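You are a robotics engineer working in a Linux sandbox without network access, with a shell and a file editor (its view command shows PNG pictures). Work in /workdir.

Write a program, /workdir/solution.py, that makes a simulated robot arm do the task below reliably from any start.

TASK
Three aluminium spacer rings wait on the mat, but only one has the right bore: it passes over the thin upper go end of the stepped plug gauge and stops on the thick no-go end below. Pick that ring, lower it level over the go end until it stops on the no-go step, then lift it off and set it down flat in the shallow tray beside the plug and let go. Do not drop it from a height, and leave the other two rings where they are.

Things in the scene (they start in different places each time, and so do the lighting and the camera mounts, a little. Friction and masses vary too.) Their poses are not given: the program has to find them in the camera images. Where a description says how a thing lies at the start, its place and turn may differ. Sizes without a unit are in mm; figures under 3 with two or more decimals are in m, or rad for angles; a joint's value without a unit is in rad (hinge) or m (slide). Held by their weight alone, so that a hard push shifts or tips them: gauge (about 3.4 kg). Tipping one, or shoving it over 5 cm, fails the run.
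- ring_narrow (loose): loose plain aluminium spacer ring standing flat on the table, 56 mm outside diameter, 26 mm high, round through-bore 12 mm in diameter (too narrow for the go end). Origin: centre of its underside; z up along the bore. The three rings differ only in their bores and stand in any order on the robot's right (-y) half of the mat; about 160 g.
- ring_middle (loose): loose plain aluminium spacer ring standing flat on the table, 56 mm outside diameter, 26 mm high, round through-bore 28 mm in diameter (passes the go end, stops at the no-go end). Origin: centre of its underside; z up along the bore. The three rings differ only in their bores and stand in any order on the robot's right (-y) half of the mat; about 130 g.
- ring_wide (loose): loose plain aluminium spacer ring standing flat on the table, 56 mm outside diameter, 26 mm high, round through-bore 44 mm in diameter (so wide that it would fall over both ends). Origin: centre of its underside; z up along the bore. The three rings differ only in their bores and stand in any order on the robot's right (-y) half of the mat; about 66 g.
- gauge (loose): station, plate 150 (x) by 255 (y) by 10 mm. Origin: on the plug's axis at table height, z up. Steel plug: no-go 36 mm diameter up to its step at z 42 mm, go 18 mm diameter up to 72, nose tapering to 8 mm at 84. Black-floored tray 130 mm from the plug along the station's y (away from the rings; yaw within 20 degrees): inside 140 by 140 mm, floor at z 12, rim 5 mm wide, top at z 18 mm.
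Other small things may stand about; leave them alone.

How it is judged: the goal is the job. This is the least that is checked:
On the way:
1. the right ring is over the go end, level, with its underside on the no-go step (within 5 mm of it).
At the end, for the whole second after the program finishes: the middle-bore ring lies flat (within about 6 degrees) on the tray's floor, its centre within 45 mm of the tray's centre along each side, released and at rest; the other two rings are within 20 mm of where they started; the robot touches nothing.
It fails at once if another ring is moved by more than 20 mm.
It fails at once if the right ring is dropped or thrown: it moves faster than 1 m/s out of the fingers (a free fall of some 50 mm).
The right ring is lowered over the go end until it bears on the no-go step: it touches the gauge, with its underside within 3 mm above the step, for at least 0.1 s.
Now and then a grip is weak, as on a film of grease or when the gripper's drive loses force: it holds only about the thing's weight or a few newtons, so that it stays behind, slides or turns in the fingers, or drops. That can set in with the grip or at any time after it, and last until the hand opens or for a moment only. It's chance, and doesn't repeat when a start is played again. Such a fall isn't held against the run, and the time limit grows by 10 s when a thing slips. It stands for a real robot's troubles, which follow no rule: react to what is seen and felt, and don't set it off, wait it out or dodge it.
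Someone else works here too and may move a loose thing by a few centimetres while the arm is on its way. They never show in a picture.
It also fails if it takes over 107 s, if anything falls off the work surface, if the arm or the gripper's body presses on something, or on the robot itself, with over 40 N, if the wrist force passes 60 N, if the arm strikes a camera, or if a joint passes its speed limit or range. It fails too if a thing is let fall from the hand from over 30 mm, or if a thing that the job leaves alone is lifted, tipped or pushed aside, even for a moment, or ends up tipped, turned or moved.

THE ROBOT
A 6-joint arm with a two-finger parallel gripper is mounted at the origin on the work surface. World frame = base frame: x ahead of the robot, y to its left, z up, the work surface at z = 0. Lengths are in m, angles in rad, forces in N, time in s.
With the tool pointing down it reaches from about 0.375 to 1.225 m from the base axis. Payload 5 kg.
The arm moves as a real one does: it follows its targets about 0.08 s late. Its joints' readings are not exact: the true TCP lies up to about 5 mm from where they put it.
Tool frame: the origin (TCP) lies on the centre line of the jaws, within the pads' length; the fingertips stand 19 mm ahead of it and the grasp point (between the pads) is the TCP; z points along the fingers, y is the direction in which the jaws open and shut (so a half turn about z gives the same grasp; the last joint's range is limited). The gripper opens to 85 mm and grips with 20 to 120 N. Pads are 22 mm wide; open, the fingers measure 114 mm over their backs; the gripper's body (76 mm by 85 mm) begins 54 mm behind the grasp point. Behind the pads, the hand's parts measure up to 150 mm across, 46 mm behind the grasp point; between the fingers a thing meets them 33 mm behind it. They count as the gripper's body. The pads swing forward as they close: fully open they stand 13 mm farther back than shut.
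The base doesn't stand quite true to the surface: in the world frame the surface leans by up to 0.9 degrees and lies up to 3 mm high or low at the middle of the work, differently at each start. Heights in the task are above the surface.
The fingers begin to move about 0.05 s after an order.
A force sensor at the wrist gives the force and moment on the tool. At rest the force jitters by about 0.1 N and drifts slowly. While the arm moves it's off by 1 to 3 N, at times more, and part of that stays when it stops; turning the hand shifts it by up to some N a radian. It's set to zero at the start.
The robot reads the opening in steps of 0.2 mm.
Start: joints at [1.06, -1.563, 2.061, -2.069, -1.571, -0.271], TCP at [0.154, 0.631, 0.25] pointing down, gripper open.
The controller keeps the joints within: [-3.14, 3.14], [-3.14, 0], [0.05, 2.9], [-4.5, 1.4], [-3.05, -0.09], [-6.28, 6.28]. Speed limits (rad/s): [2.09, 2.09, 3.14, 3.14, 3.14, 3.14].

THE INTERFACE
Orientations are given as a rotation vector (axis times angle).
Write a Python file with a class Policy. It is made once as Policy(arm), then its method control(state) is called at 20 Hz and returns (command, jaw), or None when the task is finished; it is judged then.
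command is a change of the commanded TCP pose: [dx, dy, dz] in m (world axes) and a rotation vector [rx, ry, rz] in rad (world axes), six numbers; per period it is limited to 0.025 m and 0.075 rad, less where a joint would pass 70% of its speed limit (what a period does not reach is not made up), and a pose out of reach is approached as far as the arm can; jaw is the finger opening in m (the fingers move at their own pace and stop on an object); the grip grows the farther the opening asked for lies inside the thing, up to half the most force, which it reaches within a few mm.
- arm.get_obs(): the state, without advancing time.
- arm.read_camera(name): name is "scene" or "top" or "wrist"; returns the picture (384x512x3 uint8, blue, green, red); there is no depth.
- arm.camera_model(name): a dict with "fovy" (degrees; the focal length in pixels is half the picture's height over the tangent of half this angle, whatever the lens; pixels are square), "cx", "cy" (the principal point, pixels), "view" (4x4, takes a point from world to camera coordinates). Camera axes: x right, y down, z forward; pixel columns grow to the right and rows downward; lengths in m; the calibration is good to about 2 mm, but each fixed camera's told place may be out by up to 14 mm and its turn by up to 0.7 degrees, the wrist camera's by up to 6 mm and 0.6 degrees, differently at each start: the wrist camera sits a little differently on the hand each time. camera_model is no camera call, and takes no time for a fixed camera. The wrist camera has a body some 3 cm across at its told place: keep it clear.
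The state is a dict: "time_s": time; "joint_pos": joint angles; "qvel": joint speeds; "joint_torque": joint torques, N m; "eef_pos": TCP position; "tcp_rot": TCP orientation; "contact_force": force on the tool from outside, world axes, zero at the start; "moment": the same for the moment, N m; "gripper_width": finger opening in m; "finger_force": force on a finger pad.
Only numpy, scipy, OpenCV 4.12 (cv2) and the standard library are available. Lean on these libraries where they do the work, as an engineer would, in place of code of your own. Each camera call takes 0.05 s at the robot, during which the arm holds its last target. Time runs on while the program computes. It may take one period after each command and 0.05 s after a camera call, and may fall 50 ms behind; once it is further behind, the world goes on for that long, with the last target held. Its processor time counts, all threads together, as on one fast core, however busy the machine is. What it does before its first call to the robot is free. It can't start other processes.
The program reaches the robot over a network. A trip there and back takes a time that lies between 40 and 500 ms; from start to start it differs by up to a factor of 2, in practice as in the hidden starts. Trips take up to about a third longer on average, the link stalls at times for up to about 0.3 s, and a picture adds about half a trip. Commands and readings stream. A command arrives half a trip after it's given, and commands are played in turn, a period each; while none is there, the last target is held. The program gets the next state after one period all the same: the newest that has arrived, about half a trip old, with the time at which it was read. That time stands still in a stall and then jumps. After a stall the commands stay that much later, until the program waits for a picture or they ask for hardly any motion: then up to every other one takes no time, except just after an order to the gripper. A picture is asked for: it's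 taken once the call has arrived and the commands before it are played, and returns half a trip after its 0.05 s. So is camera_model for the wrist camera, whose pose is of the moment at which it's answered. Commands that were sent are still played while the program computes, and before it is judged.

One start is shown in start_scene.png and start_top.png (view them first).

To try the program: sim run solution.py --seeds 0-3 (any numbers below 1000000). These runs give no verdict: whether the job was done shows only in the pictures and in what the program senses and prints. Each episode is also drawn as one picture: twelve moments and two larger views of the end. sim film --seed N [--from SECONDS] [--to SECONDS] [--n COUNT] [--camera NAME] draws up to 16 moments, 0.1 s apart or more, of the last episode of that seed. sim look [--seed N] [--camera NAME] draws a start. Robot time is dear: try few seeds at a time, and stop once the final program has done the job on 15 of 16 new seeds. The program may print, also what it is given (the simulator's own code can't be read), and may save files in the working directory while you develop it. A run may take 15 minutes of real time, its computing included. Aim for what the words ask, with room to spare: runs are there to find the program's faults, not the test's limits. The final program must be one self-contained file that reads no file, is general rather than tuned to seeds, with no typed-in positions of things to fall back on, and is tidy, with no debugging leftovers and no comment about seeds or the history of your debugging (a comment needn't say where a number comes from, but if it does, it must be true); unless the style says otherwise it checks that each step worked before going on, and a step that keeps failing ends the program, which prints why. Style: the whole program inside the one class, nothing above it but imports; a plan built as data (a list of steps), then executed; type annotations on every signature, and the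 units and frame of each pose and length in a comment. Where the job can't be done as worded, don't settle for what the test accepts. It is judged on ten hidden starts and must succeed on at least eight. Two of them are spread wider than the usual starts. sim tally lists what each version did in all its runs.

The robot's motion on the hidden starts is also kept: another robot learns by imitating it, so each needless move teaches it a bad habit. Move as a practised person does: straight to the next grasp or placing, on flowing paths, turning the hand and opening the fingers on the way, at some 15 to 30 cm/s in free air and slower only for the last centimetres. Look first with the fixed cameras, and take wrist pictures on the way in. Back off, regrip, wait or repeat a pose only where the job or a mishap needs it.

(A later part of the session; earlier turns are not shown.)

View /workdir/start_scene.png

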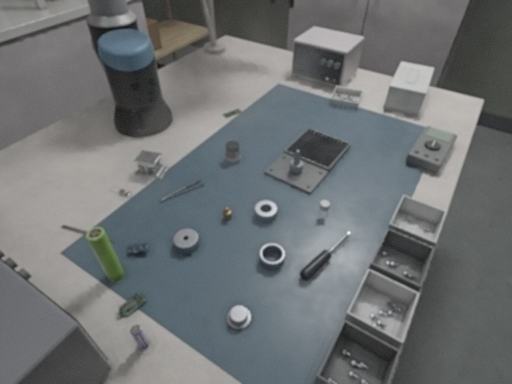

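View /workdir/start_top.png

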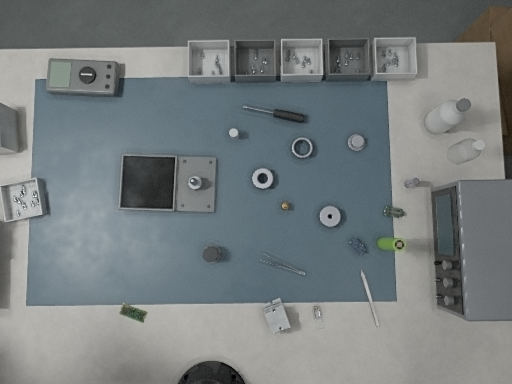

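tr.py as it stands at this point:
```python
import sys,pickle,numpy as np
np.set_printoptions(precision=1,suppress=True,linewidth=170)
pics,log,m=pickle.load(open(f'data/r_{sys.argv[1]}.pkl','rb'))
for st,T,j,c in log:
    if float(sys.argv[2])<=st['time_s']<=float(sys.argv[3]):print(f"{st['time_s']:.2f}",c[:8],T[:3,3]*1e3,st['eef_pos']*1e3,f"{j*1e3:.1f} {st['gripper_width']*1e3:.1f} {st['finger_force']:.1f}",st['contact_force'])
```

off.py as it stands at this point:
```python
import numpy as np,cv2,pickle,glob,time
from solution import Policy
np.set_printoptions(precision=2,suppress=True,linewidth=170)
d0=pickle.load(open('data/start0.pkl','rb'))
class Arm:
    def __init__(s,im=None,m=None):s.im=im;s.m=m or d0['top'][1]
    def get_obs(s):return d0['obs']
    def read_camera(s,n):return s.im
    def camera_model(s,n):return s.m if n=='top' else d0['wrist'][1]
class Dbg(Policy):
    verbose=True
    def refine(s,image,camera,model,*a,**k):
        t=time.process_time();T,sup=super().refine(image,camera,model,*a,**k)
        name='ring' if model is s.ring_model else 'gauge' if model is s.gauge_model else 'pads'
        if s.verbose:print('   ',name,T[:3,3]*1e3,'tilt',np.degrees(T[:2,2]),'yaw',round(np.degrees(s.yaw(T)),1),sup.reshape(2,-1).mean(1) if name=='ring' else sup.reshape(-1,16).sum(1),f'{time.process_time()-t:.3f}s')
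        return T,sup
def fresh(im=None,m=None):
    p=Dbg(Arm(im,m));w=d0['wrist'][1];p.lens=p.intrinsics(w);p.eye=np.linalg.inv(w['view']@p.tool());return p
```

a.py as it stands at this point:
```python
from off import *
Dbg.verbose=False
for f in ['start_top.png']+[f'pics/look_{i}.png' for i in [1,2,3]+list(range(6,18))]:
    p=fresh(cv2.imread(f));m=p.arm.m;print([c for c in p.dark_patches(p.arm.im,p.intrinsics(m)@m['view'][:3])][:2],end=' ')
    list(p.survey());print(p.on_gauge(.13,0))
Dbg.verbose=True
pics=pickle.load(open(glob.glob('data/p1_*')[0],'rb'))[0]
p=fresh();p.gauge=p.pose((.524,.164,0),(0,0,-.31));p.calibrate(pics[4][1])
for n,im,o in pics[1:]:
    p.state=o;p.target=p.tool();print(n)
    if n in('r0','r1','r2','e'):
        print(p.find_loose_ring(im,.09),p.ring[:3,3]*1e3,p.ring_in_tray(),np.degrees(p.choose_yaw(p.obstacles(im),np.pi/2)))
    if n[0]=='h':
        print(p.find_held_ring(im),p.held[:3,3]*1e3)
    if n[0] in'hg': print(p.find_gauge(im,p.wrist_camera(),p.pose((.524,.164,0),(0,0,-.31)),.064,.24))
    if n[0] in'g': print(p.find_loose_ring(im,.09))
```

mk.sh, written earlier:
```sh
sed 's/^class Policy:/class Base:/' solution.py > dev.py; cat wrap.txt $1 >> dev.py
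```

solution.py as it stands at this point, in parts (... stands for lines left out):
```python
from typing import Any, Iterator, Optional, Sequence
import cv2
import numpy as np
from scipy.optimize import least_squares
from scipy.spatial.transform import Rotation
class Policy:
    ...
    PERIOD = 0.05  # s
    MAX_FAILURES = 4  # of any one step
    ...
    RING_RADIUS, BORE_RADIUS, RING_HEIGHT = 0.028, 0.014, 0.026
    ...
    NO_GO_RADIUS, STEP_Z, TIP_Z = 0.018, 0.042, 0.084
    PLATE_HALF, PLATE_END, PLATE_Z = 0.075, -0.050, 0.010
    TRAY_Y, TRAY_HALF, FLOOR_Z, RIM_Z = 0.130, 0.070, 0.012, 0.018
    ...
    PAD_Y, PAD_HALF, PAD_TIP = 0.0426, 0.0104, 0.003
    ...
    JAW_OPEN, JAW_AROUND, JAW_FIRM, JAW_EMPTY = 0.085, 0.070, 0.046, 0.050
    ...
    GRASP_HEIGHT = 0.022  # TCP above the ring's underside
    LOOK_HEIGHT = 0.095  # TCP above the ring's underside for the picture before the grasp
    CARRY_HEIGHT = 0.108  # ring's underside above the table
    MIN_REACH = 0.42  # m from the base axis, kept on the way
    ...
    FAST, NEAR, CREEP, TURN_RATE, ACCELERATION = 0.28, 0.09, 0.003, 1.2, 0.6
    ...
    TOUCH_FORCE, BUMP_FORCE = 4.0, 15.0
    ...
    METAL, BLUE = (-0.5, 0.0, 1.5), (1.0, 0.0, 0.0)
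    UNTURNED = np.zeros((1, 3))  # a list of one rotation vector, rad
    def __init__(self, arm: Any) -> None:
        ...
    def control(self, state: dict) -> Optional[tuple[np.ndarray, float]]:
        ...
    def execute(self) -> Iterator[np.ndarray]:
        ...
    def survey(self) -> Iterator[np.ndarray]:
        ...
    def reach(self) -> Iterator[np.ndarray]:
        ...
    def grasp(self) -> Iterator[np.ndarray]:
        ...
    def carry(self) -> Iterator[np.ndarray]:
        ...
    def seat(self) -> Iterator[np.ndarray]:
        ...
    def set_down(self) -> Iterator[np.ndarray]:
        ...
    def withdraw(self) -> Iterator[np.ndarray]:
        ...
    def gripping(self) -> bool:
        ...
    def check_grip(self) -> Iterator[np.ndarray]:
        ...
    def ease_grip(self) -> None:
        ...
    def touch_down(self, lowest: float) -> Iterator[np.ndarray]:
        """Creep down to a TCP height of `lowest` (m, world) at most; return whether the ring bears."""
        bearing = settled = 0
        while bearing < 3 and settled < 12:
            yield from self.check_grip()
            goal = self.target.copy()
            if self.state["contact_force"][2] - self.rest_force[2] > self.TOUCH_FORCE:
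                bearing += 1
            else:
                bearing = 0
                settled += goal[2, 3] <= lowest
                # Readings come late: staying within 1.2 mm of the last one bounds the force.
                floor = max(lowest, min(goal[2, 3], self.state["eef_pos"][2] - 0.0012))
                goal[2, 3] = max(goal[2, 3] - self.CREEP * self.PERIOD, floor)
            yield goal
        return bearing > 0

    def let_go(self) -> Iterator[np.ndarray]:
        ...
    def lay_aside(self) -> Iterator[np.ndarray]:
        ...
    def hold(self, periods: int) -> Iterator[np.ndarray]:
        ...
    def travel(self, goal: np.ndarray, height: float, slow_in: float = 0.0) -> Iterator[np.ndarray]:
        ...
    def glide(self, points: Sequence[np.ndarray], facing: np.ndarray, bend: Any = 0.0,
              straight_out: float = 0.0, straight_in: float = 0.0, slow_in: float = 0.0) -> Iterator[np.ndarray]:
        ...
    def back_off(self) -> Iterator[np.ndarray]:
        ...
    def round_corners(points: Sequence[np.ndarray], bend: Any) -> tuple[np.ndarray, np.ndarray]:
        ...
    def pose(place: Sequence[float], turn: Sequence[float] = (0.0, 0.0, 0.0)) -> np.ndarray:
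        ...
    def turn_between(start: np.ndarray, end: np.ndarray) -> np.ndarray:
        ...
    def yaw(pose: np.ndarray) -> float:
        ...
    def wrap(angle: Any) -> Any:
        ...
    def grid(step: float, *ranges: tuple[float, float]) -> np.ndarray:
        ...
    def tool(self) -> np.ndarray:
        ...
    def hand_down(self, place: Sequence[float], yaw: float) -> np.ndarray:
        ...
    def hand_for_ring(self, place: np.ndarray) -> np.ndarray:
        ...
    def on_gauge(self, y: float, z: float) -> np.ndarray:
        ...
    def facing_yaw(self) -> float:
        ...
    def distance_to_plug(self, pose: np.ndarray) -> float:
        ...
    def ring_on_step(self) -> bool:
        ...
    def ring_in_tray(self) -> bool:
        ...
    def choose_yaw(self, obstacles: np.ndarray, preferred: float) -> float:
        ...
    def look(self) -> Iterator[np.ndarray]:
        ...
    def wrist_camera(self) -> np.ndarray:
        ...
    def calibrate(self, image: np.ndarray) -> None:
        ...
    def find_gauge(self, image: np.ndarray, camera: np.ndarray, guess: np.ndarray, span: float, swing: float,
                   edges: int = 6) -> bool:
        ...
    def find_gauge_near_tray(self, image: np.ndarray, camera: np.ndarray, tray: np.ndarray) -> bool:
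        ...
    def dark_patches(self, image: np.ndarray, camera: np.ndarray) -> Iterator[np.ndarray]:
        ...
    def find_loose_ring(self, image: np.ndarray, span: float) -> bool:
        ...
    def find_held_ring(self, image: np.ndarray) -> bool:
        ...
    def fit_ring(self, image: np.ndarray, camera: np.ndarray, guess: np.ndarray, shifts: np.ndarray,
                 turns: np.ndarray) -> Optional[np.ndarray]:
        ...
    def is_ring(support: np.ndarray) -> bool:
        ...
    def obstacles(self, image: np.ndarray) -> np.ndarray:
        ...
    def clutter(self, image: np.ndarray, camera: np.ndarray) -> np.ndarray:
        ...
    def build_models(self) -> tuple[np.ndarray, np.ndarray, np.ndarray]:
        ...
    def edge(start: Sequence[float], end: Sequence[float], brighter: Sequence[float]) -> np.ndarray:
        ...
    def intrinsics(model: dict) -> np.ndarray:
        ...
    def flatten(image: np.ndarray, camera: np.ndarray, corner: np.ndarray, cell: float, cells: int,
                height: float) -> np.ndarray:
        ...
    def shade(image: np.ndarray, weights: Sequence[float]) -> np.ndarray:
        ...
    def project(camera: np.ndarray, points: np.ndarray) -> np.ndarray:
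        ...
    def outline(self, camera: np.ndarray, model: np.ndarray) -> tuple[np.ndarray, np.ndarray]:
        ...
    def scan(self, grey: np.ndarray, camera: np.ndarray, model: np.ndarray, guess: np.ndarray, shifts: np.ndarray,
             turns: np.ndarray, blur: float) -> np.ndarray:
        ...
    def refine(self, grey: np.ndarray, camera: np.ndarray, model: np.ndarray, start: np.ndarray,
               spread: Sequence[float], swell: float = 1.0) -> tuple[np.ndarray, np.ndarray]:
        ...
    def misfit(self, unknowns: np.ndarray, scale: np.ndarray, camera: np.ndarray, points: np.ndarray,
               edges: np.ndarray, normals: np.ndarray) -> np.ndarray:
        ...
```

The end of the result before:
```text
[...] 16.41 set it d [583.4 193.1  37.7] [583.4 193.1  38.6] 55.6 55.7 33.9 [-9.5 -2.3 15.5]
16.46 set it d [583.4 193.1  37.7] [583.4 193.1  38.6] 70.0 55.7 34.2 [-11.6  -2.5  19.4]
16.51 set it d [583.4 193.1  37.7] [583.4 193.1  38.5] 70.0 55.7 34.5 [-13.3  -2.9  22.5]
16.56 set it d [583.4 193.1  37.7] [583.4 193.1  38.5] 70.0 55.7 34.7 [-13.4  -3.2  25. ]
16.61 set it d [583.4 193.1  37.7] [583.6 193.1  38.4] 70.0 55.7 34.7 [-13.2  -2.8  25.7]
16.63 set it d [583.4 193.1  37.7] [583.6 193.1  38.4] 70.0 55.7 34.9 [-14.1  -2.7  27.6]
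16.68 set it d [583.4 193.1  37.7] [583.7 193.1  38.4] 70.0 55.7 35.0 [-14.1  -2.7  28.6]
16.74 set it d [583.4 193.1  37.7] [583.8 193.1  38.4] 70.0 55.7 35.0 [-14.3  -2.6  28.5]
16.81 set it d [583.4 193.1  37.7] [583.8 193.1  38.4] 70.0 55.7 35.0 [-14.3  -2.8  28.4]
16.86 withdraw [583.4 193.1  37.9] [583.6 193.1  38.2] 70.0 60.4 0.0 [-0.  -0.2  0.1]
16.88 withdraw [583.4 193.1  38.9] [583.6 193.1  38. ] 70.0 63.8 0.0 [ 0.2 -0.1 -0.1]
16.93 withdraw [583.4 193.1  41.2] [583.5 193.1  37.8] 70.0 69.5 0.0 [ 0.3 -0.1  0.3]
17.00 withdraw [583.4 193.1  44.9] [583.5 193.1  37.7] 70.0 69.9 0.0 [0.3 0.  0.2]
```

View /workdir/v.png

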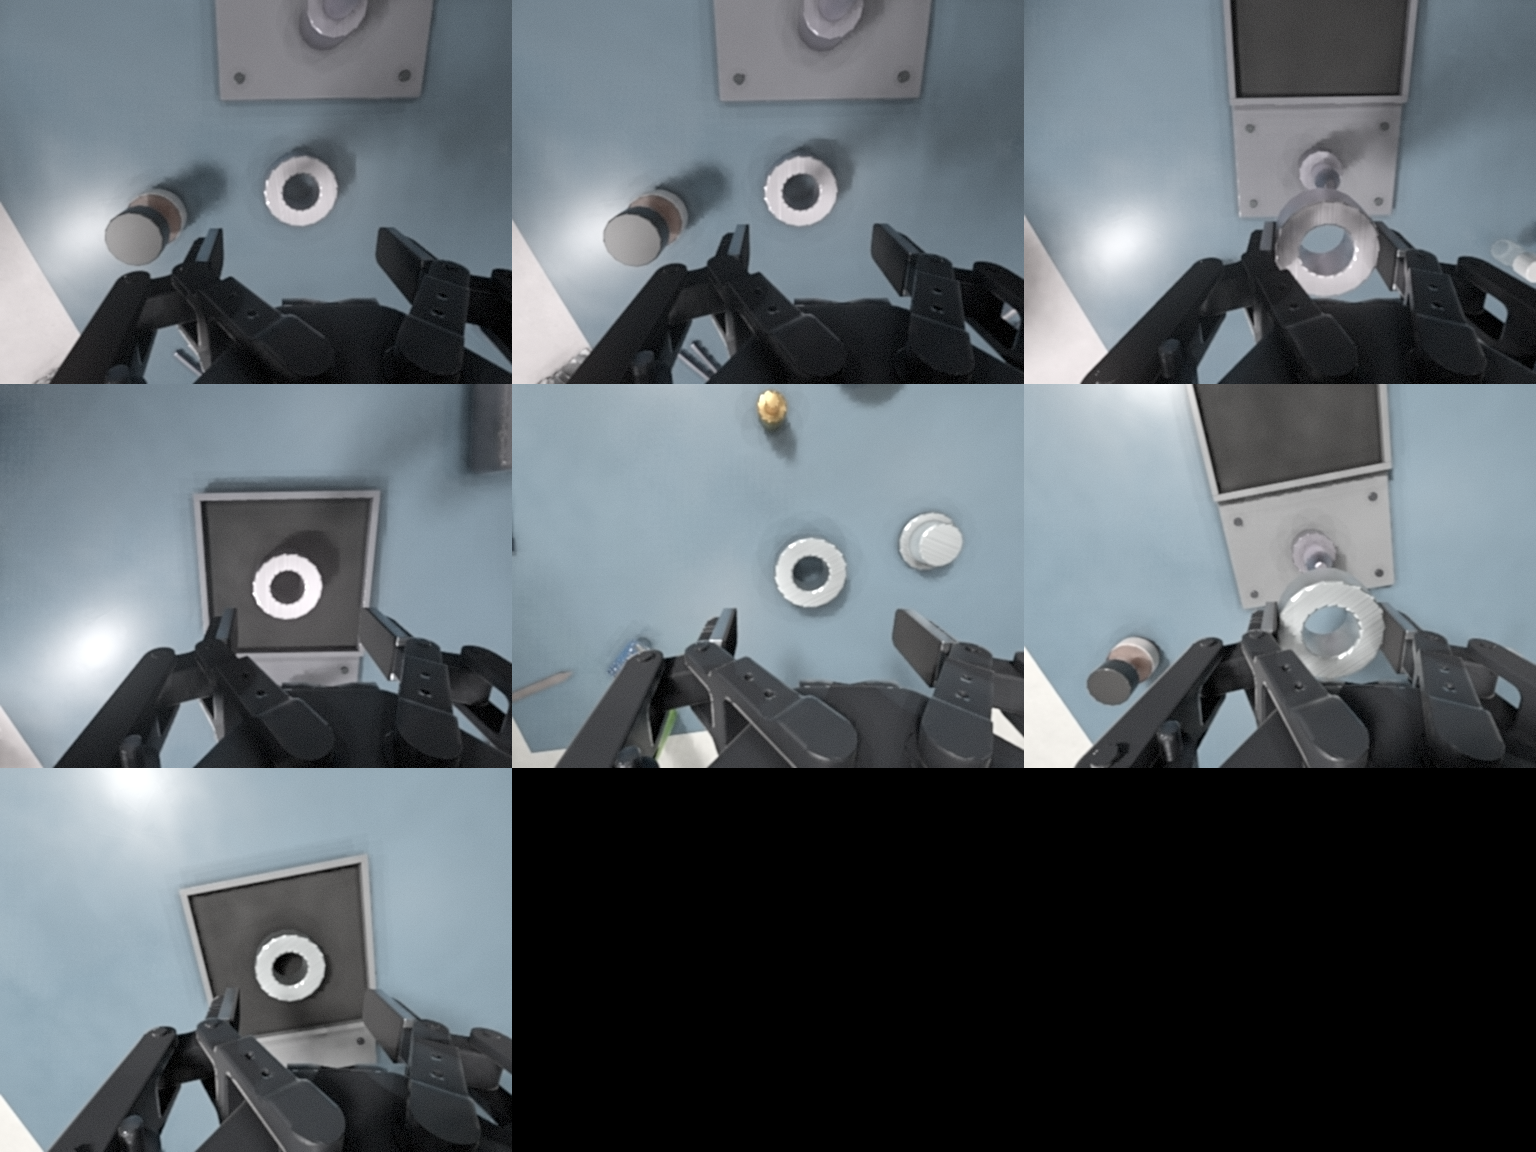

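```bash
cd /workdir; cat > ed.py <<'E'
s=open('solution.py').read()
def rep(a,b):
    global s
    assert s.count(a)==1,(s.count(a),a)
    s=s.replace(a,b)
def between(a,b,new):
    global s
    i=s.index(a);j=s.index(b,i);s=s[:i]+new+s[j:]
def save():open('solution.py','w').write(s)
E
python3 - <<'E'
from ed import *
rep("""        bearing = settled = 0
        while bearing < 3 and settled < 12:""","""        start, bearing, settled = self.target[2, 3], 0, 0
        while bearing < 3 and settled < 12:""")
rep("""                floor = max(lowest, min(goal[2, 3], self.state["eef_pos"][2] - 0.0012))
""","""                floor = max(lowest, min(goal[2, 3], min(start, self.state["eef_pos"][2]) - 0.0012))
""")
save()
E
sh mk.sh && sim run dev.py --seeds 6-11 | grep -v "^seed.*drawn"
```

```text
seed 6: ran (16.9 s, 0.05 s of it while the program computed)
  peaks (forces smoothed over 0.04 s; joint_speed as a share of its limit): {'wrist_N': 26.79, 'joint_speed': 0.33}
  printed:
    [0.00] survey the bench tcp [154.4 631.4 250.3] yaw 76 w 85.3 f 0.0
          ring [ 566.6 -193.8   -0.3] tilt [ 0. -0.] yaw 0 [100 100]
          gauge [597.1  -6.2  -3. ] tilt [0. 0.] yaw -5 [16 16 16 16 16 15 16 16 16 16 16]
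    [0.00] reach for the ring tcp [154.4 631.4 250.3] yaw 76 w 85.3 f 0.0
    TAG 567_194
          pads [-1.1  1.3 -2.3] tilt [-0. -0.] yaw 0 [16 16 16 16  0 16]
          ring [ 570.8 -188.3    4.6] tilt [ 0.4 -1.9] yaw 0 [100  97]
    [5.26] grasp the ring tcp [ 565.6 -205.8   94.7] yaw 85 w 84.9 f 0.0
    [6.56] carry it to the station tcp [ 571.  -189.3   25.5] yaw 85 w 53.8 f 62.1
          gauge [601.9  -2.2   5.2] tilt [ 0.2 -0.2] yaw -5 [ 7 16  7 16  7 16 16  5  0  7  0]
          ring [595.3 -29.2 108.1] tilt [-0.5  2.7] yaw 85 [60 67]
          held [ 0. -0. 22.] -> [ 1.4 -0.  19.7] True
    [8.53] seat it on the no-go step tcp [594.8 -28.4 130. ] yaw 85 w 53.6 f 63.2
          touch True -1.6 mm below start, 0.84s F [-7.5  1.4 14. ] f 30.6
    [10.48] set it down in the tray tcp [602.   -3.8  67.1] yaw 85 w 54.5 f 30.6
          touch True -3.2 mm below start, 1.58s F [-8.7 -0.7 18.2] f 30.8
    [14.11] withdraw and check tcp [613.5 125.8  37.3] yaw 85 w 59.3 f 0.0
          gauge [601.8  -2.2   6.5] tilt [ 0.  -0.1] yaw -5 [ 0  0 15 12 15 14  9 10 16 15 16]
          ring [613.3 126.5  18.3] tilt [ 1.1 -0.9] yaw 0 [ 97 100]
    15.5 s: the ring is gauged and lies in the tray.
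seed 7: ran (19.45 s, 0.1 s of it while the program computed)
  peaks (forces smoothed over 0.04 s; joint_speed as a share of its limit): {'wrist_N': 30.32, 'joint_speed': 0.33}
  printed:
    [0.00] survey the bench tcp [154.4 631.4 250.3] yaw 76 w 85.3 f 0.0
          ring [ 592.5 -297.5   -0.4] tilt [ 0. -0.] yaw 0 [100 100]
          gauge [552.2 164.4   3.2] tilt [-0.1 -0.1] yaw -11 [16 16 16 16 16 16 16 16 16 16 16]
    [0.00] reach for the ring tcp [154.4 631.4 250.3] yaw 76 w 85.3 f 0.0
    TAG 593_297
          pads [-1.  -2.   0.5] tilt [-0. -0.] yaw 0 [15  4 16 16  0 10]
          ring [ 593.9 -294.6    2.3] tilt [ 0.9 -1.7] yaw 0 [100 100]
    [6.03] grasp the ring tcp [ 590.3 -309.3   94.6] yaw 79 w 84.9 f 0.0
    [7.47] carry it to the station tcp [ 594.2 -295.6   23.4] yaw 79 w 57.0 f 1.1
          gauge [555.5 167.3   8. ] tilt [-0.1 -0.4] yaw -11 [ 7 16  8 16  1 16 16  8  0  8  0]
          ring [549.2 146.1 110.7] tilt [-0.6 -1.3] yaw 79 [60 92]
          held [ 0.  0. 22.] -> [ 1.7  0.1 19.9] True
    [10.65] seat it on the no-go step tcp [548.7 143.6 130. ] yaw 79 w 54.3 f 63.2
          touch True -2.1 mm below start, 1.46s F [-9.8 -1.4 18.1] f 34.0
    [13.16] set it down in the tray tcp [555.  165.3  69.4] yaw 79 w 55.3 f 34.0
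          touch True -1.8 mm below start, 1.10s F [-9.4 -3.5 16.2] f 33.7
    [16.45] withdraw and check tcp [579.3 293.2  41.6] yaw 79 w 62.3 f 0.0
          gauge [555.2 167.4  11.4] tilt [-0.1 -0.1] yaw -11 [ 1  0 14 14 14 13  8 13 16 12 16]
          ring [580.5 294.   22.4] tilt [-1.5 -1.3] yaw 0 [100 100]
    18.0 s: the ring is gauged and lies in the tray.
seed 8: ran (18.07 s, 0.15 s of it while the program computed)
  peaks (forces smoothed over 0.04 s; joint_speed as a share of its limit): {'wrist_N': 51.54, 'joint_speed': 0.41}; upsets: ['ring_middle was moved 16 mm at 4.4 s']
  printed:
    [0.00] survey the bench tcp [154.4 631.4 250.4] yaw 76 w 85.3 f 0.0
          ring [ 514.6 -214.9   -0.2] tilt [ 0. -0.] yaw 0 [100 100]
          gauge [400.1 160.5  -1. ] tilt [ 0. -0.] yaw 11 [16 16 16 16 16 16 16 16 16 16 16]
    [0.00] reach for the ring tcp [154.4 631.4 250.4] yaw 76 w 85.3 f 0.0
    TAG 515_215
          pads [-1.9 -2.7  0. ] tilt [-0.  0.] yaw 0 [16 16 16 16 15  0]
          ring [ 524.5 -194.2    1.1] tilt [ 1.  -0.1] yaw 0 [ 90 100]
    [5.62] grasp the ring tcp [ 515.9 -226.8   94.8] yaw 96 w 84.9 f 0.0
    [7.08] carry it to the station tcp [ 524.9 -194.3   22.8] yaw 81 w 54.0 f 55.7
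          gauge [399.4 166.1   1.4] tilt [-0.  -0.2] yaw 11 [ 8 16 12 16 12 16 16  5  0  5  0]
          ring [396.8 138.  109.1] tilt [0.2 2.1] yaw 81 [62 97]
          held [-0.  0. 22.] -> [ 1.5 -0.1 18.8] True
    [9.82] seat it on the no-go step tcp [396.7 138.6 130. ] yaw 81 w 54.3 f 17.6
          touch True -0.4 mm below start, 0.62s F [-15.4  -2.   28.9] f 39.1
    [11.59] set it down in the tray tcp [399.3 164.4  63.4] yaw 81 w 54.0 f 39.1
          touch True -3.2 mm below start, 1.49s F [-15.7  -8.   35.8] f 39.5
    [15.24] withdraw and check tcp [374.2 292.1  33.7] yaw 81 w 62.1 f 0.0
          gauge [399.3 166.5   4.1] tilt [-0.1  0.1] yaw 11 [ 0  0 12 14 11 12  1 10 16 16 16]
          ring [375.7 291.5  12.9] tilt [0.3 0.4] yaw 0 [ 97 100]
    16.6 s: the ring is gauged and lies in the tray.
seed 9: ran (18.5 s, 0.12 s of it while the program computed)
  peaks (forces smoothed over 0.04 s; joint_speed as a share of its limit): {'wrist_N': 32.31, 'joint_speed': 0.29}; upsets: ['ring_middle was moved 22 mm at 4.2 s']
  printed:
    [0.00] survey the bench tcp [154.4 631.4 250.3] yaw 76 w 85.3 f 0.0
          ring [ 651.5 -135.6   -0.4] tilt [ 0. -0.] yaw 0 [100 100]
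          gauge [624.4  -5.1  -7.6] tilt [ 0.2 -0.1] yaw 11 [16 16 16 16 16 16 16 16 16 16 16]
    [0.00] reach for the ring tcp [154.4 631.4 250.3] yaw 76 w 85.3 f 0.0
    TAG 652_136
          pads [-1.   1.9  0.4] tilt [-0.  0.] yaw 0 [16 16 16 16  2 16]
          gauge [610.7  -8.1   0.6] tilt [-0.  0.] yaw 11 [16  8  0  0  0  0  8  0  0  0  0]
          ring [ 621.  -151.3   -0. ] tilt [-1.6  1.7] yaw 0 [97 97]
    [5.40] grasp the ring tcp [ 653.8 -147.3   94.6] yaw 101 w 84.9 f 0.0
    [6.97] carry it to the station tcp [ 620.3 -150.2   23.2] yaw 101 w 54.3 f 61.0
          gauge [610.4  -9.    1.2] tilt [ 0.2 -0.3] yaw 11 [ 7 16  8 16  8 16 16  8  0  8  0]
          ring [628.  -28.7 107.3] tilt [-0.6  3. ] yaw 101 [70 75]
          held [-0.  0. 22.] -> [ 0.5  0.3 21.3] True
    [8.93] seat it on the no-go step tcp [627.2 -27.3 130. ] yaw 101 w 54.2 f 63.3
          touch True -2.4 mm below start, 1.33s F [-11.1   2.   20.6] f 34.3
    [11.42] set it down in the tray tcp [610.3  -9.8  63.5] yaw 101 w 55.1 f 34.3
          touch True -4.3 mm below start, 1.95s F [-9.  -0.4 16.7] f 33.8
    [15.58] withdraw and check tcp [585.4 118.   33.2] yaw 101 w 62.1 f 0.0
          gauge [610.1  -9.4   2.1] tilt [ 0.1 -0. ] yaw 11 [ 0  0 14  9 15 13  8 16 16 11 16]
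          ring [586.3 117.8  11.6] tilt [-0.2  0.5] yaw 0 [100 100]
    17.0 s: the ring is gauged and lies in the tray.
seed 10: ran (16.72 s, 0.11 s of it while the program computed)
  peaks (forces smoothed over 0.04 s; joint_speed as a share of its limit): {'wrist_N': 25.89, 'joint_speed': 0.3}
  printed:
    [0.00] survey the bench tcp [154.4 631.4 250.3] yaw 76 w 85.3 f 0.0
          ring [565.9 -45.1  -0.3] tilt [0. 0.] yaw 0 [100 100]
          gauge [623.3 106.1  -2.8] tilt [ 0.  -0.2] yaw -15 [16 16 16 16 14 15 16 16 16 16 16]
    [0.00] reach for the ring tcp [154.4 631.4 250.3] yaw 76 w 85.3 f 0.0
    TAG 566_45
          pads [-4.2 -4.3  5. ] tilt [-0. -0.] yaw 0 [16 16 16 16  2 16]
          gauge [623.9 105.6   3.7] tilt [0. 0.] yaw -14 [16  4  0  0  0  0  4  0  0  0  0]
          ring [567.8 -46.3   2.8] tilt [-0.4  0.2] yaw 0 [ 97 100]
    [4.80] grasp the ring tcp [562.9 -56.7  94.7] yaw 75 w 84.9 f 0.0
    [6.27] carry it to the station tcp [567.6 -46.2  25. ] yaw 75 w 53.4 f 61.5
          gauge [623.2 105.7   5. ] tilt [-0.  -0.2] yaw -14 [ 7 16  9 16  9 16 16  6  0  0  0]
          ring [617.4  84.7 109.2] tilt [0.3 0.8] yaw 75 [67 92]
          held [-0.  0. 22.] -> [ 1.2  0.1 20.1] True
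    [8.24] seat it on the no-go step tcp [617.3  84.3 130. ] yaw 75 w 53.4 f 63.1
          touch True -2.0 mm below start, 1.08s F [-10.5   0.   18.5] f 17.5
    [10.42] set it down in the tray tcp [622.8 104.4  66.8] yaw 75 w 54.3 f 17.5
          touch True -2.6 mm below start, 1.33s F [-7.  -1.9 13.9] f 16.6
    [13.89] withdraw and check tcp [654.3 230.7  37.8] yaw 75 w 67.3 f 0.0
          gauge [623.  105.8   7.1] tilt [ 0.2 -0.3] yaw -14 [ 0  2 14 14 14 13  7  5 16 11 16]
          ring [654.7 232.3  19. ] tilt [-0.1 -2. ] yaw 0 [100 100]
    15.3 s: the ring is gauged and lies in the tray.
seed 11: ran (19.38 s, 0.16 s of it while the program computed)
  peaks (forces smoothed over 0.04 s; joint_speed as a share of its limit): {'wrist_N': 25.76, 'joint_speed': 0.33}
  printed:
    [0.00] survey the bench tcp [154.4 631.4 250.4] yaw 76 w 85.3 f 0.0
          ring [ 459.1 -324.4   -0.3] tilt [ 0. -0.] yaw 0 [100 100]
          gauge [540.8  98.3 -12.5] tilt [0. 0.] yaw -19 [16 16 16 16 16 16 16 16 16 16 16]
    [0.00] reach for the ring tcp [154.4 631.4 250.4] yaw 76 w 85.3 f 0.0
    TAG 459_324
          pads [-5.5  1.2  3.4] tilt [-0. -0.] yaw 0 [16 15 16 16 10 14]
          ring [ 475.9 -325.1   -1. ] tilt [-0.6  0.4] yaw 0 [100 100]
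    [5.81] grasp the ring tcp [ 455.3 -335.8   94.7] yaw 71 w 84.9 f 0.0
    [7.16] carry it to the station tcp [ 475.6 -324.9   21.5] yaw 71 w 54.7 f 59.6
          gauge [558.2  97.6  -0.8] tilt [-0.2 -0.3] yaw -19 [ 8 16  8 16  8 16 16  8  0  8  0]
          ring [532.8  74.5 108. ] tilt [-1.2  3.1] yaw 71 [60 97]
          held [ 0.  0. 22.] -> [ 0.5  0.1 21.3] True
    [10.07] seat it on the no-go step tcp [532.1  75.2 130. ] yaw 71 w 54.5 f 63.2
          touch True -3.2 mm below start, 1.47s F [-9.1 -0.5 18. ] f 31.5
    [12.72] set it down in the tray tcp [557.8  96.9  61.2] yaw 71 w 55.5 f 31.5
          touch True -3.6 mm below start, 1.76s F [-6.3 -1.2 13.7] f 31.0
    [16.57] withdraw and check tcp [600.3 220.   31.4] yaw 71 w 63.6 f 0.0
          gauge [557.   98.4   1.1] tilt [-0.1  0.2] yaw -19 [ 0  2 15 14 15 14  8 13 16 12 16]
          ring [601.7 219.4  10.5] tilt [-1.2  0.5] yaw 0 [100 100]
    17.9 s: the ring is gauged and lies in the tray.
6 run
```

```bash
cd /workdir; python3 tr.py 515_215 6.9 7.6;echo; python3 tr.py 515_215 8.8 12.2; echo; python3 tr.py 515_215 14.2 15.3; echo;  python3 tr.py 593_297 7.3 7.8
cat > a.py <<'E'
from off import *
rows=[]
for f in sorted(glob.glob('data/r_*')):
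    pics,log,m=pickle.load(open(f,'rb'))
    for n,im,o,eye,g,r,facts in pics:
        if 'held' in facts:
            p=fresh();p.eye=eye;p.state=o;p.target=p.tool();print(f);p.find_held_ring(im);print(p.held[:3,3]*1e3)
            v=cv2.resize(im[170:310,235:385],None,fx=3,fy=3,interpolation=cv2.INTER_CUBIC)
            for u in p.project(p.wrist_camera()@p.tool()@p.held,p.ring_model[:,:3]):cv2.circle(v,tuple(((u-[235,170]+.5)*3).astype(int).tolist()),1,(0,0,255),-1)
            rows.append(v)
while len(rows)%4:rows.append(rows[0]*0)
cv2.imwrite('v.png',np.vstack([np.hstack(rows[i:i+4]) for i in range(0,len(rows),4)]))
E
python3 a.py
```

View /workdir/v.png

```text
6.93 grasp th [ 524.9 -194.3   22.8] [ 524.8 -194.2   23. ] 46.0 69.9 0.0 [ 0.4  0.3 -0.2]
6.98 grasp th [ 524.9 -194.3   22.8] [ 524.8 -194.2   22.8] 46.0 66.5 0.0 [ 0.4  0.1 -0.4]
7.03 grasp th [ 524.9 -194.3   22.8] [ 524.9 -194.3   22.8] 46.0 60.6 0.0 [ 0.4  0.3 -0.2]
7.08 carry it [ 524.9 -194.3   23.2] [ 525.  -194.3   22.8] 46.0 54.0 55.7 [-8.8  6.8 45.1]
7.14 carry it [ 524.9 -194.3   24.2] [ 525.3 -194.6   23.2] 46.0 53.6 61.8 [0.3 0.5 7.9]
7.18 carry it [ 524.9 -194.3   26.4] [ 525.3 -194.6   23.2] 46.0 53.6 61.8 [0.3 0.6 7.8]
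7.22 carry it [ 524.9 -194.3   30.1] [ 525.3 -194.6   23.2] 46.0 53.6 61.8 [0.3 0.6 7.8]
7.24 carry it [ 524.9 -194.3   35.3] [ 525.3 -194.6   23.2] 46.0 53.6 61.8 [0.3 0.5 7.8]
7.34 carry it [ 524.9 -194.3   42.1] [ 525.2 -194.5   23.1] 46.0 54.0 29.7 [ 0.3 -0.   0.8]
7.37 carry it [ 524.9 -194.3   50.3] [ 525.1 -194.4   23. ] 46.0 54.2 21.6 [ 0.4 -0.3  1.1]
7.42 carry it [ 524.9 -194.3   60.1] [ 525.  -194.4   23. ] 46.0 54.3 18.4 [ 0.2 -0.2 -0.4]
7.48 carry it [ 524.9 -194.3   71.3] [ 524.8 -194.2   23.3] 46.0 54.3 17.7 [ 0.   0.4 -1.2]
7.54 carry it [ 524.9 -194.2   83.7] [ 524.7 -194.2   24.7] 46.0 54.3 17.6 [ 0.6  0.1 -1.5]
7.59 carry it [ 524.3 -192.8   96.2] [ 524.7 -194.1   27.1] 46.0 54.3 17.6 [ 0.5  0.1 -1.7]

8.82 carry it [410.5 102.8 130. ] [450.4  -0.4 129.9] 46.0 54.3 17.6 [ 0.1  0.5 -2.6]
8.88 carry it [407. 112. 130.] [445.3  12.6 129.9] 46.0 54.3 17.6 [ 1.5  0.9 -1.8]
8.94 carry it [403.9 119.9 130. ] [438.6  30.1 129.9] 46.0 54.3 17.6 [ 2.  -0.  -2.6]
8.97 carry it [401.5 126.3 130. ] [435.3  38.8 129.9] 46.0 54.3 17.6 [ 1.4 -0.1 -2.3]
9.03 carry it [399.5 131.4 130. ] [430.3  51.8 129.9] 46.0 54.3 17.6 [ 1.1 -0.3 -1.5]
9.07 carry it [398.1 134.9 130. ] [425.3  64.8 130. ] 46.0 54.3 17.6 [-0.  -0.2 -0.5]
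9.14 carry it [397.3 137.1 130. ] [418.8  81.5 129.9] 46.0 54.3 17.6 [ 0.5 -0.7 -0.6]
9.18 carry it [396.9 138.2 130. ] [415.   91.3 129.9] 46.0 54.3 17.6 [-0.7  0.6 -1.8]
9.22 carry it [396.7 138.5 130. ] [411.5 100.2 129.9] 46.0 54.3 17.6 [-0.7  1.1 -2.5]
9.28 carry it [396.7 138.6 130. ] [407.8 109.7 129.9] 46.0 54.3 17.6 [-0.6  2.3 -1.4]
9.33 carry it [396.7 138.6 130. ] [404.2 119.1 129.9] 46.0 54.3 17.6 [-0.1  1.5 -1.5]
9.38 carry it [396.7 138.6 130. ] [401.6 125.6 129.9] 46.0 54.3 17.6 [ 0.7  1.1 -0.7]
9.43 seat it  [396.8 138.8 130. ] [399.7 130.6 129.9] 53.8 54.3 17.6 [-0.4  1.2 -2.4]
9.94 seat it  [396.9 139.8 129.8] [396.6 138.6 129.9] 53.8 54.3 17.6 [ 0.3  0.2 -1.4]
9.95 seat it  [397.1 142.  129.4] [396.6 138.6 129.9] 53.8 54.3 17.6 [ 0.2  0.1 -1.3]
10.00 seat it  [397.4 145.7 128.7] [396.6 138.6 129.9] 53.8 54.3 17.6 [ 0.2  0.2 -1.4]
10.06 seat it  [398.  150.8 127.6] [396.6 138.6 129.9] 53.8 54.3 17.6 [ 0.1  0.3 -1.4]
10.13 seat it  [398.5 156.4 125.1] [396.6 138.6 129.9] 53.8 54.3 17.6 [ 0.2  0.2 -1.4]
10.18 seat it  [399.  161.2 120.5] [396.6 138.6 129.9] 53.8 54.3 17.6 [-0.   0.1 -1.4]
10.24 seat it  [399.2 163.7 114.9] [396.7 139.  129.8] 53.8 54.0 37.3 [ 0.4 -0.1 -1.3]
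10.28 seat it  [399.3 164.4 109.6] [396.8 139.7 129.7] 53.8 54.0 36.5 [ 0.4  0.1 -0.8]
10.30 seat it  [399.3 164.4 104.9] [396.8 140.5 129.5] 53.8 54.0 36.5 [ 0.2 -0.3 -0.7]
10.37 seat it  [399.3 164.4 100.4] [397.2 144.1 128.9] 53.8 54.0 36.5 [ 0.6 -0.7 -1.4]
10.41 seat it  [399.3 164.4  95.9] [397.6 147.3 128.3] 53.8 54.0 36.5 [ 0.2  1.7 -1.4]
10.46 seat it  [399.3 164.4  91.4] [398.  151.3 127.1] 53.8 54.0 36.5 [-0.2 -0.2 -1.2]
10.50 seat it  [399.3 164.4  86.9] [398.6 155.3 125.1] 53.8 54.0 36.5 [-0.7  0.5 -1. ]
10.57 seat it  [399.3 164.4  82.4] [399.2 161.3 118.8] 53.8 54.0 36.5 [-0.2  1.1 -0.9]
10.64 seat it  [399.3 164.4  77.9] [399.3 163.7 111.7] 53.8 54.0 36.5 [ 0.2  1.1 -1.1]
10.68 seat it  [399.3 164.4  73.4] [399.2 164.3 107.5] 53.8 54.0 36.5 [-0.1  1.5 -1.4]
10.73 seat it  [399.3 164.4  69.6] [399.2 164.4 102.9] 53.8 54.0 36.5 [ 0.   0.3 -1.4]
10.78 seat it  [399.3 164.4  66.8] [399.2 164.5  99.4] 53.8 54.0 36.5 [ 0.5  0.2 -1.7]
10.81 seat it  [399.3 164.4  65.3] [399.2 164.5  96.6] 53.8 54.0 36.5 [-0.1  0.  -1.3]
10.85 seat it  [399.3 164.4  64.8] [399.3 164.5  93. ] 53.8 54.0 36.5 [-0.5  0.4 -1.6]
10.93 seat it  [399.3 164.4  64.7] [399.3 164.5  85.5] 53.8 54.0 36.5 [-1.4  0.3 -1.9]
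10.97 seat it  [399.3 164.4  64.6] [399.3 164.5  81.7] 53.8 54.0 36.5 [-1.1  0.7 -1.3]
11.01 seat it  [399.3 164.4  64.4] [399.3 164.5  78.8] 53.8 54.0 36.5 [ 0.4  0.7 -1.7]
11.02 seat it  [399.3 164.4  64.3] [399.3 164.5  78. ] 53.8 54.0 36.5 [ 0.6  0.7 -1.8]
11.02 seat it  [399.3 164.4  64.1] [399.3 164.5  78. ] 53.8 54.0 36.5 [ 0.6  0.7 -1.8]
11.02 seat it  [399.3 164.4  64. ] [399.3 164.5  78. ] 53.8 54.0 36.5 [ 0.6  0.7 -1.8]
11.21 seat it  [399.3 164.4  63.8] [399.  164.4  65.7] 53.8 54.0 36.5 [-0.5  0.3 -2. ]
11.24 seat it  [399.3 164.4  63.7] [399.  164.4  65.1] 53.8 54.0 36.5 [-0.   0.4 -2. ]
11.32 seat it  [399.3 164.4  63.5] [399.1 164.4  64.7] 53.8 54.0 36.5 [ 0.2  0.3 -1.5]
11.39 seat it  [399.3 164.4  63.4] [399.2 164.4  64.6] 53.8 54.0 36.5 [ 0.2  0.2 -1.4]
11.43 seat it  [399.3 164.4  63.4] [399.2 164.4  64.6] 53.8 54.0 36.7 [-0.8  0.1  0.3]
11.47 seat it  [399.3 164.4  63.4] [399.2 164.4  64.5] 53.8 54.0 37.4 [-4.8 -0.7  7.6]
11.53 seat it  [399.3 164.4  63.4] [399.3 164.4  64.4] 53.8 54.0 38.2 [-9.4 -1.2 16.6]
11.54 seat it  [399.3 164.4  63.4] [399.3 164.4  64.4] 53.8 54.0 38.4 [-10.9  -1.4  19.4]
11.59 set it d [399.3 164.4  63.7] [399.3 164.4  64.4] 53.8 54.0 39.1 [-15.2  -1.8  27.4]
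11.68 set it d [399.3 164.4  64.7] [399.5 164.4  64.3] 53.8 54.0 39.4 [-15.2  -1.3  31.7]
11.73 set it d [399.3 164.4  66.9] [399.7 164.5  64.3] 53.8 54.0 39.7 [-16.3  -1.1  35.7]
11.76 set it d [399.3 164.4  70.7] [399.7 164.5  64.2] 53.8 54.0 39.9 [-17.1  -1.   37.7]
11.81 set it d [399.3 164.4  75.9] [399.8 164.5  64.2] 53.8 54.0 40.2 [-18.1  -1.2  41. ]
11.86 set it d [399.3 164.4  82.7] [399.9 164.5  64.2] 53.8 54.0 40.4 [-18.6  -1.1  42.8]
11.93 set it d [399.3 164.4  90.9] [400.  164.5  64.2] 53.8 54.0 40.4 [-18.4  -1.   41.9]
11.94 set it d [399.3 164.4 100.2] [400.  164.5  64.2] 53.8 54.0 40.3 [-17.9  -0.9  40.8]
11.99 set it d [399.3 164.4 109.6] [399.9 164.5  64.3] 53.8 54.0 38.3 [-9.8  0.2 23.8]
12.07 set it d [399.2 164.9 117.9] [399.4 164.5  65.5] 53.8 54.0 35.3 [ 0.2  0.1 -3. ]
12.12 set it d [398.7 167.5 124.6] [399.1 164.4  67.7] 53.8 54.0 35.3 [-0.4  0.9 -2.3]
12.19 set it d [397.7 172.6 128.9] [399.  164.4  73.2] 53.8 54.0 35.3 [-0.1 -0.  -2.5]

14.22 set it d [374.2 292.1  35.1] [374.1 292.1  36.2] 53.8 54.0 35.3 [ 0.3  0.3 -1.4]
14.29 set it d [374.2 292.1  34.9] [374.1 292.1  36. ] 53.8 54.0 35.3 [ 0.2  0.4 -1.5]
14.33 set it d [374.2 292.1  34.8] [374.1 292.1  35.9] 53.8 54.0 35.3 [ 0.2  0.4 -1.3]
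14.38 set it d [374.2 292.1  34.6] [374.1 292.1  35.8] 53.8 54.0 35.3 [ 0.3  0.4 -1.4]
14.44 set it d [374.2 292.1  34.5] [374.1 292.1  35.6] 53.8 54.0 35.3 [ 0.4  0.2 -1.5]
14.49 set it d [374.2 292.1  34.3] [374.1 292.1  35.4] 53.8 54.0 35.3 [ 0.3  0.3 -1.4]
14.53 set it d [374.2 292.1  34.2] [374.1 292.1  35.3] 53.8 54.0 35.3 [ 0.4  0.5 -1.5]
14.57 set it d [374.2 292.1  34. ] [374.1 292.1  35.2] 53.8 54.0 35.3 [ 0.1  0.5 -1.5]
14.62 set it d [374.2 292.1  33.9] [374.1 292.1  35.1] 53.8 54.0 35.3 [ 0.4  0.4 -1.5]
14.69 set it d [374.2 292.1  33.7] [374.1 292.1  34.8] 53.8 54.0 35.7 [-1.3 -1.2  2.4]
14.74 set it d [374.2 292.1  33.7] [374.2 292.   34.7] 53.8 54.0 36.9 [-6.1 -3.6 12.3]
14.75 set it d [374.2 292.1  33.7] [374.2 292.   34.7] 53.8 54.0 37.1 [-6.9 -3.9 13.8]
14.83 set it d [374.2 292.1  33.7] [374.2 292.   34.6] 53.8 54.0 38.9 [-14.6  -7.4  29.6]
14.88 set it d [374.2 292.1  33.7] [374.2 292.   34.6] 70.0 54.0 39.5 [-15.6  -7.9  34.3]
14.94 set it d [374.2 292.1  33.7] [374.4 292.1  34.6] 70.0 54.0 39.8 [-16.5  -7.8  37.9]
14.98 set it d [374.2 292.1  33.7] [374.5 292.2  34.5] 70.0 54.0 40.3 [-17.7  -8.1  41.9]
15.03 set it d [374.2 292.1  33.7] [374.6 292.2  34.5] 70.0 54.0 40.7 [-18.7  -8.5  45.8]
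15.08 set it d [374.2 292.1  33.7] [374.7 292.2  34.5] 70.0 54.0 40.8 [-18.9  -8.3  47.1]
15.12 set it d [374.2 292.1  33.7] [374.8 292.3  34.5] 70.0 54.0 40.8 [-19.   -8.3  47.1]
15.14 set it d [374.2 292.1  33.7] [374.8 292.3  34.5] 70.0 54.0 40.8 [-19.   -8.3  47.1]
15.24 withdraw [374.2 292.1  34. ] [374.4 292.2  34. ] 70.0 62.1 0.0 [ 0.   0.2 -0.3]
15.28 withdraw [374.2 292.1  35. ] [374.3 292.1  33.9] 70.0 66.9 0.0 [ 0.3  0.5 -0.1]

7.30 grasp th [ 594.2 -295.6   23.4] [ 594.1 -295.4   24.3] 46.0 69.9 0.0 [ 0.2  0.  -0.1]
7.35 grasp th [ 594.2 -295.6   23.4] [ 594.1 -295.5   23.5] 46.0 69.9 0.0 [ 0.3  0.4 -0.4]
7.42 grasp th [ 594.2 -295.6   23.4] [ 594.2 -295.5   23.3] 46.0 64.2 0.0 [-0.1  0.1 -0.1]
7.47 carry it [ 594.2 -295.6   23.8] [ 594.2 -295.5   23.3] 46.0 57.0 1.1 [-1.1  0.7  2.5]
7.52 carry it [ 594.2 -295.6   24.8] [ 594.7 -295.9   23.9] 46.0 54.5 61.9 [-0.7  1.2  7.9]
7.55 carry it [ 594.2 -295.6   27. ] [ 594.6 -295.9   23.9] 46.0 54.5 61.8 [0.  0.  7.8]
7.60 carry it [ 594.2 -295.6   30.7] [ 594.6 -295.9   23.9] 46.0 54.5 61.8 [0.  0.2 7.7]
7.65 carry it [ 594.2 -295.6   35.9] [ 594.6 -295.9   23.9] 46.0 54.5 61.8 [0.1 0.1 7.6]
7.70 carry it [ 594.2 -295.6   42.6] [ 594.6 -295.9   23.9] 46.0 54.5 61.8 [0.1 0.1 7.7]
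7.73 carry it [ 594.2 -295.6   50.9] [ 594.6 -295.9   23.9] 46.0 54.5 61.8 [0.1 0.1 7.6]
7.78 carry it [ 594.2 -295.6   60.6] [ 594.6 -295.9   23.9] 46.0 54.5 61.8 [0.2 0.1 7.6]
data/r_459_324.pkl
    ring [532.83  74.51 107.98] tilt [-1.24  3.05] yaw 71.3 [0.6  0.97] 0.059s
    ring [532.31  75.67 108.55] tilt [-0.  0.] yaw -0.0 [0.68 0.7 ] 0.046s
[ 0.49  0.11 21.35]
data/r_478_37.pkl
    ring [519.94  48.96 107.55] tilt [0.17 0.08] yaw 72.5 [0.68 0.62] 0.039s
    ring [520.    49.11 107.68] tilt [ 0. -0.] yaw -0.0 [0.62 0.65] 0.038s
[-0.71  0.44 22.24]
data/r_515_215.pkl
    ring [396.85 137.99 109.11] tilt [0.23 2.09] yaw 81.2 [0.62 0.97] 0.041s
    ring [396.72 140.05 111.08] tilt [0. 0.] yaw 0.0 [0.57 0.93] 0.041s
[ 1.46 -0.14 18.82]
data/r_552_328.pkl
    ring [556.18  42.22 107.08] tilt [-1.53  2.18] yaw 70.7 [0.7  0.62] 0.039s
    ring [555.26  44.24 109.37] tilt [-0.  0.] yaw -0.0 [0.62 0.72] 0.039s
[ 0.88  0.23 20.54]
data/r_566_45.pkl
    ring [617.45  84.68 109.16] tilt [0.33 0.79] yaw 75.4 [0.68 0.93] 0.040s
    ring [617.58  85.43 109.81] tilt [ 0. -0.] yaw -0.0 [0.7  0.93] 0.039s
[ 1.19  0.12 20.08]
data/r_567_194.pkl
    ring [595.27 -29.18 108.05] tilt [-0.55  2.68] yaw 85.3 [0.6  0.68] 0.037s
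    ring [594.77 -26.95 110.21] tilt [0. 0.] yaw -0.0 [0.7  0.88] 0.041s
[ 1.4  -0.03 19.66]
data/r_593_297.pkl
    ring [549.23 146.09 110.69] tilt [-0.57 -1.27] yaw 79.4 [0.6  0.93] 0.045s
    ring [549.04 145.29 110.05] tilt [-0. -0.] yaw 0.0 [0.4  0.97] 0.045s
[ 1.73  0.14 19.87]
data/r_652_136.pkl
    ring [627.98 -28.74 107.25] tilt [-0.58  2.99] yaw 100.7 [0.7  0.75] 0.050s
    ring [627.24 -26.74 108.61] tilt [-0.  0.] yaw -0.0 [0.57 0.85] 0.050s
[ 0.48  0.29 21.26]
```

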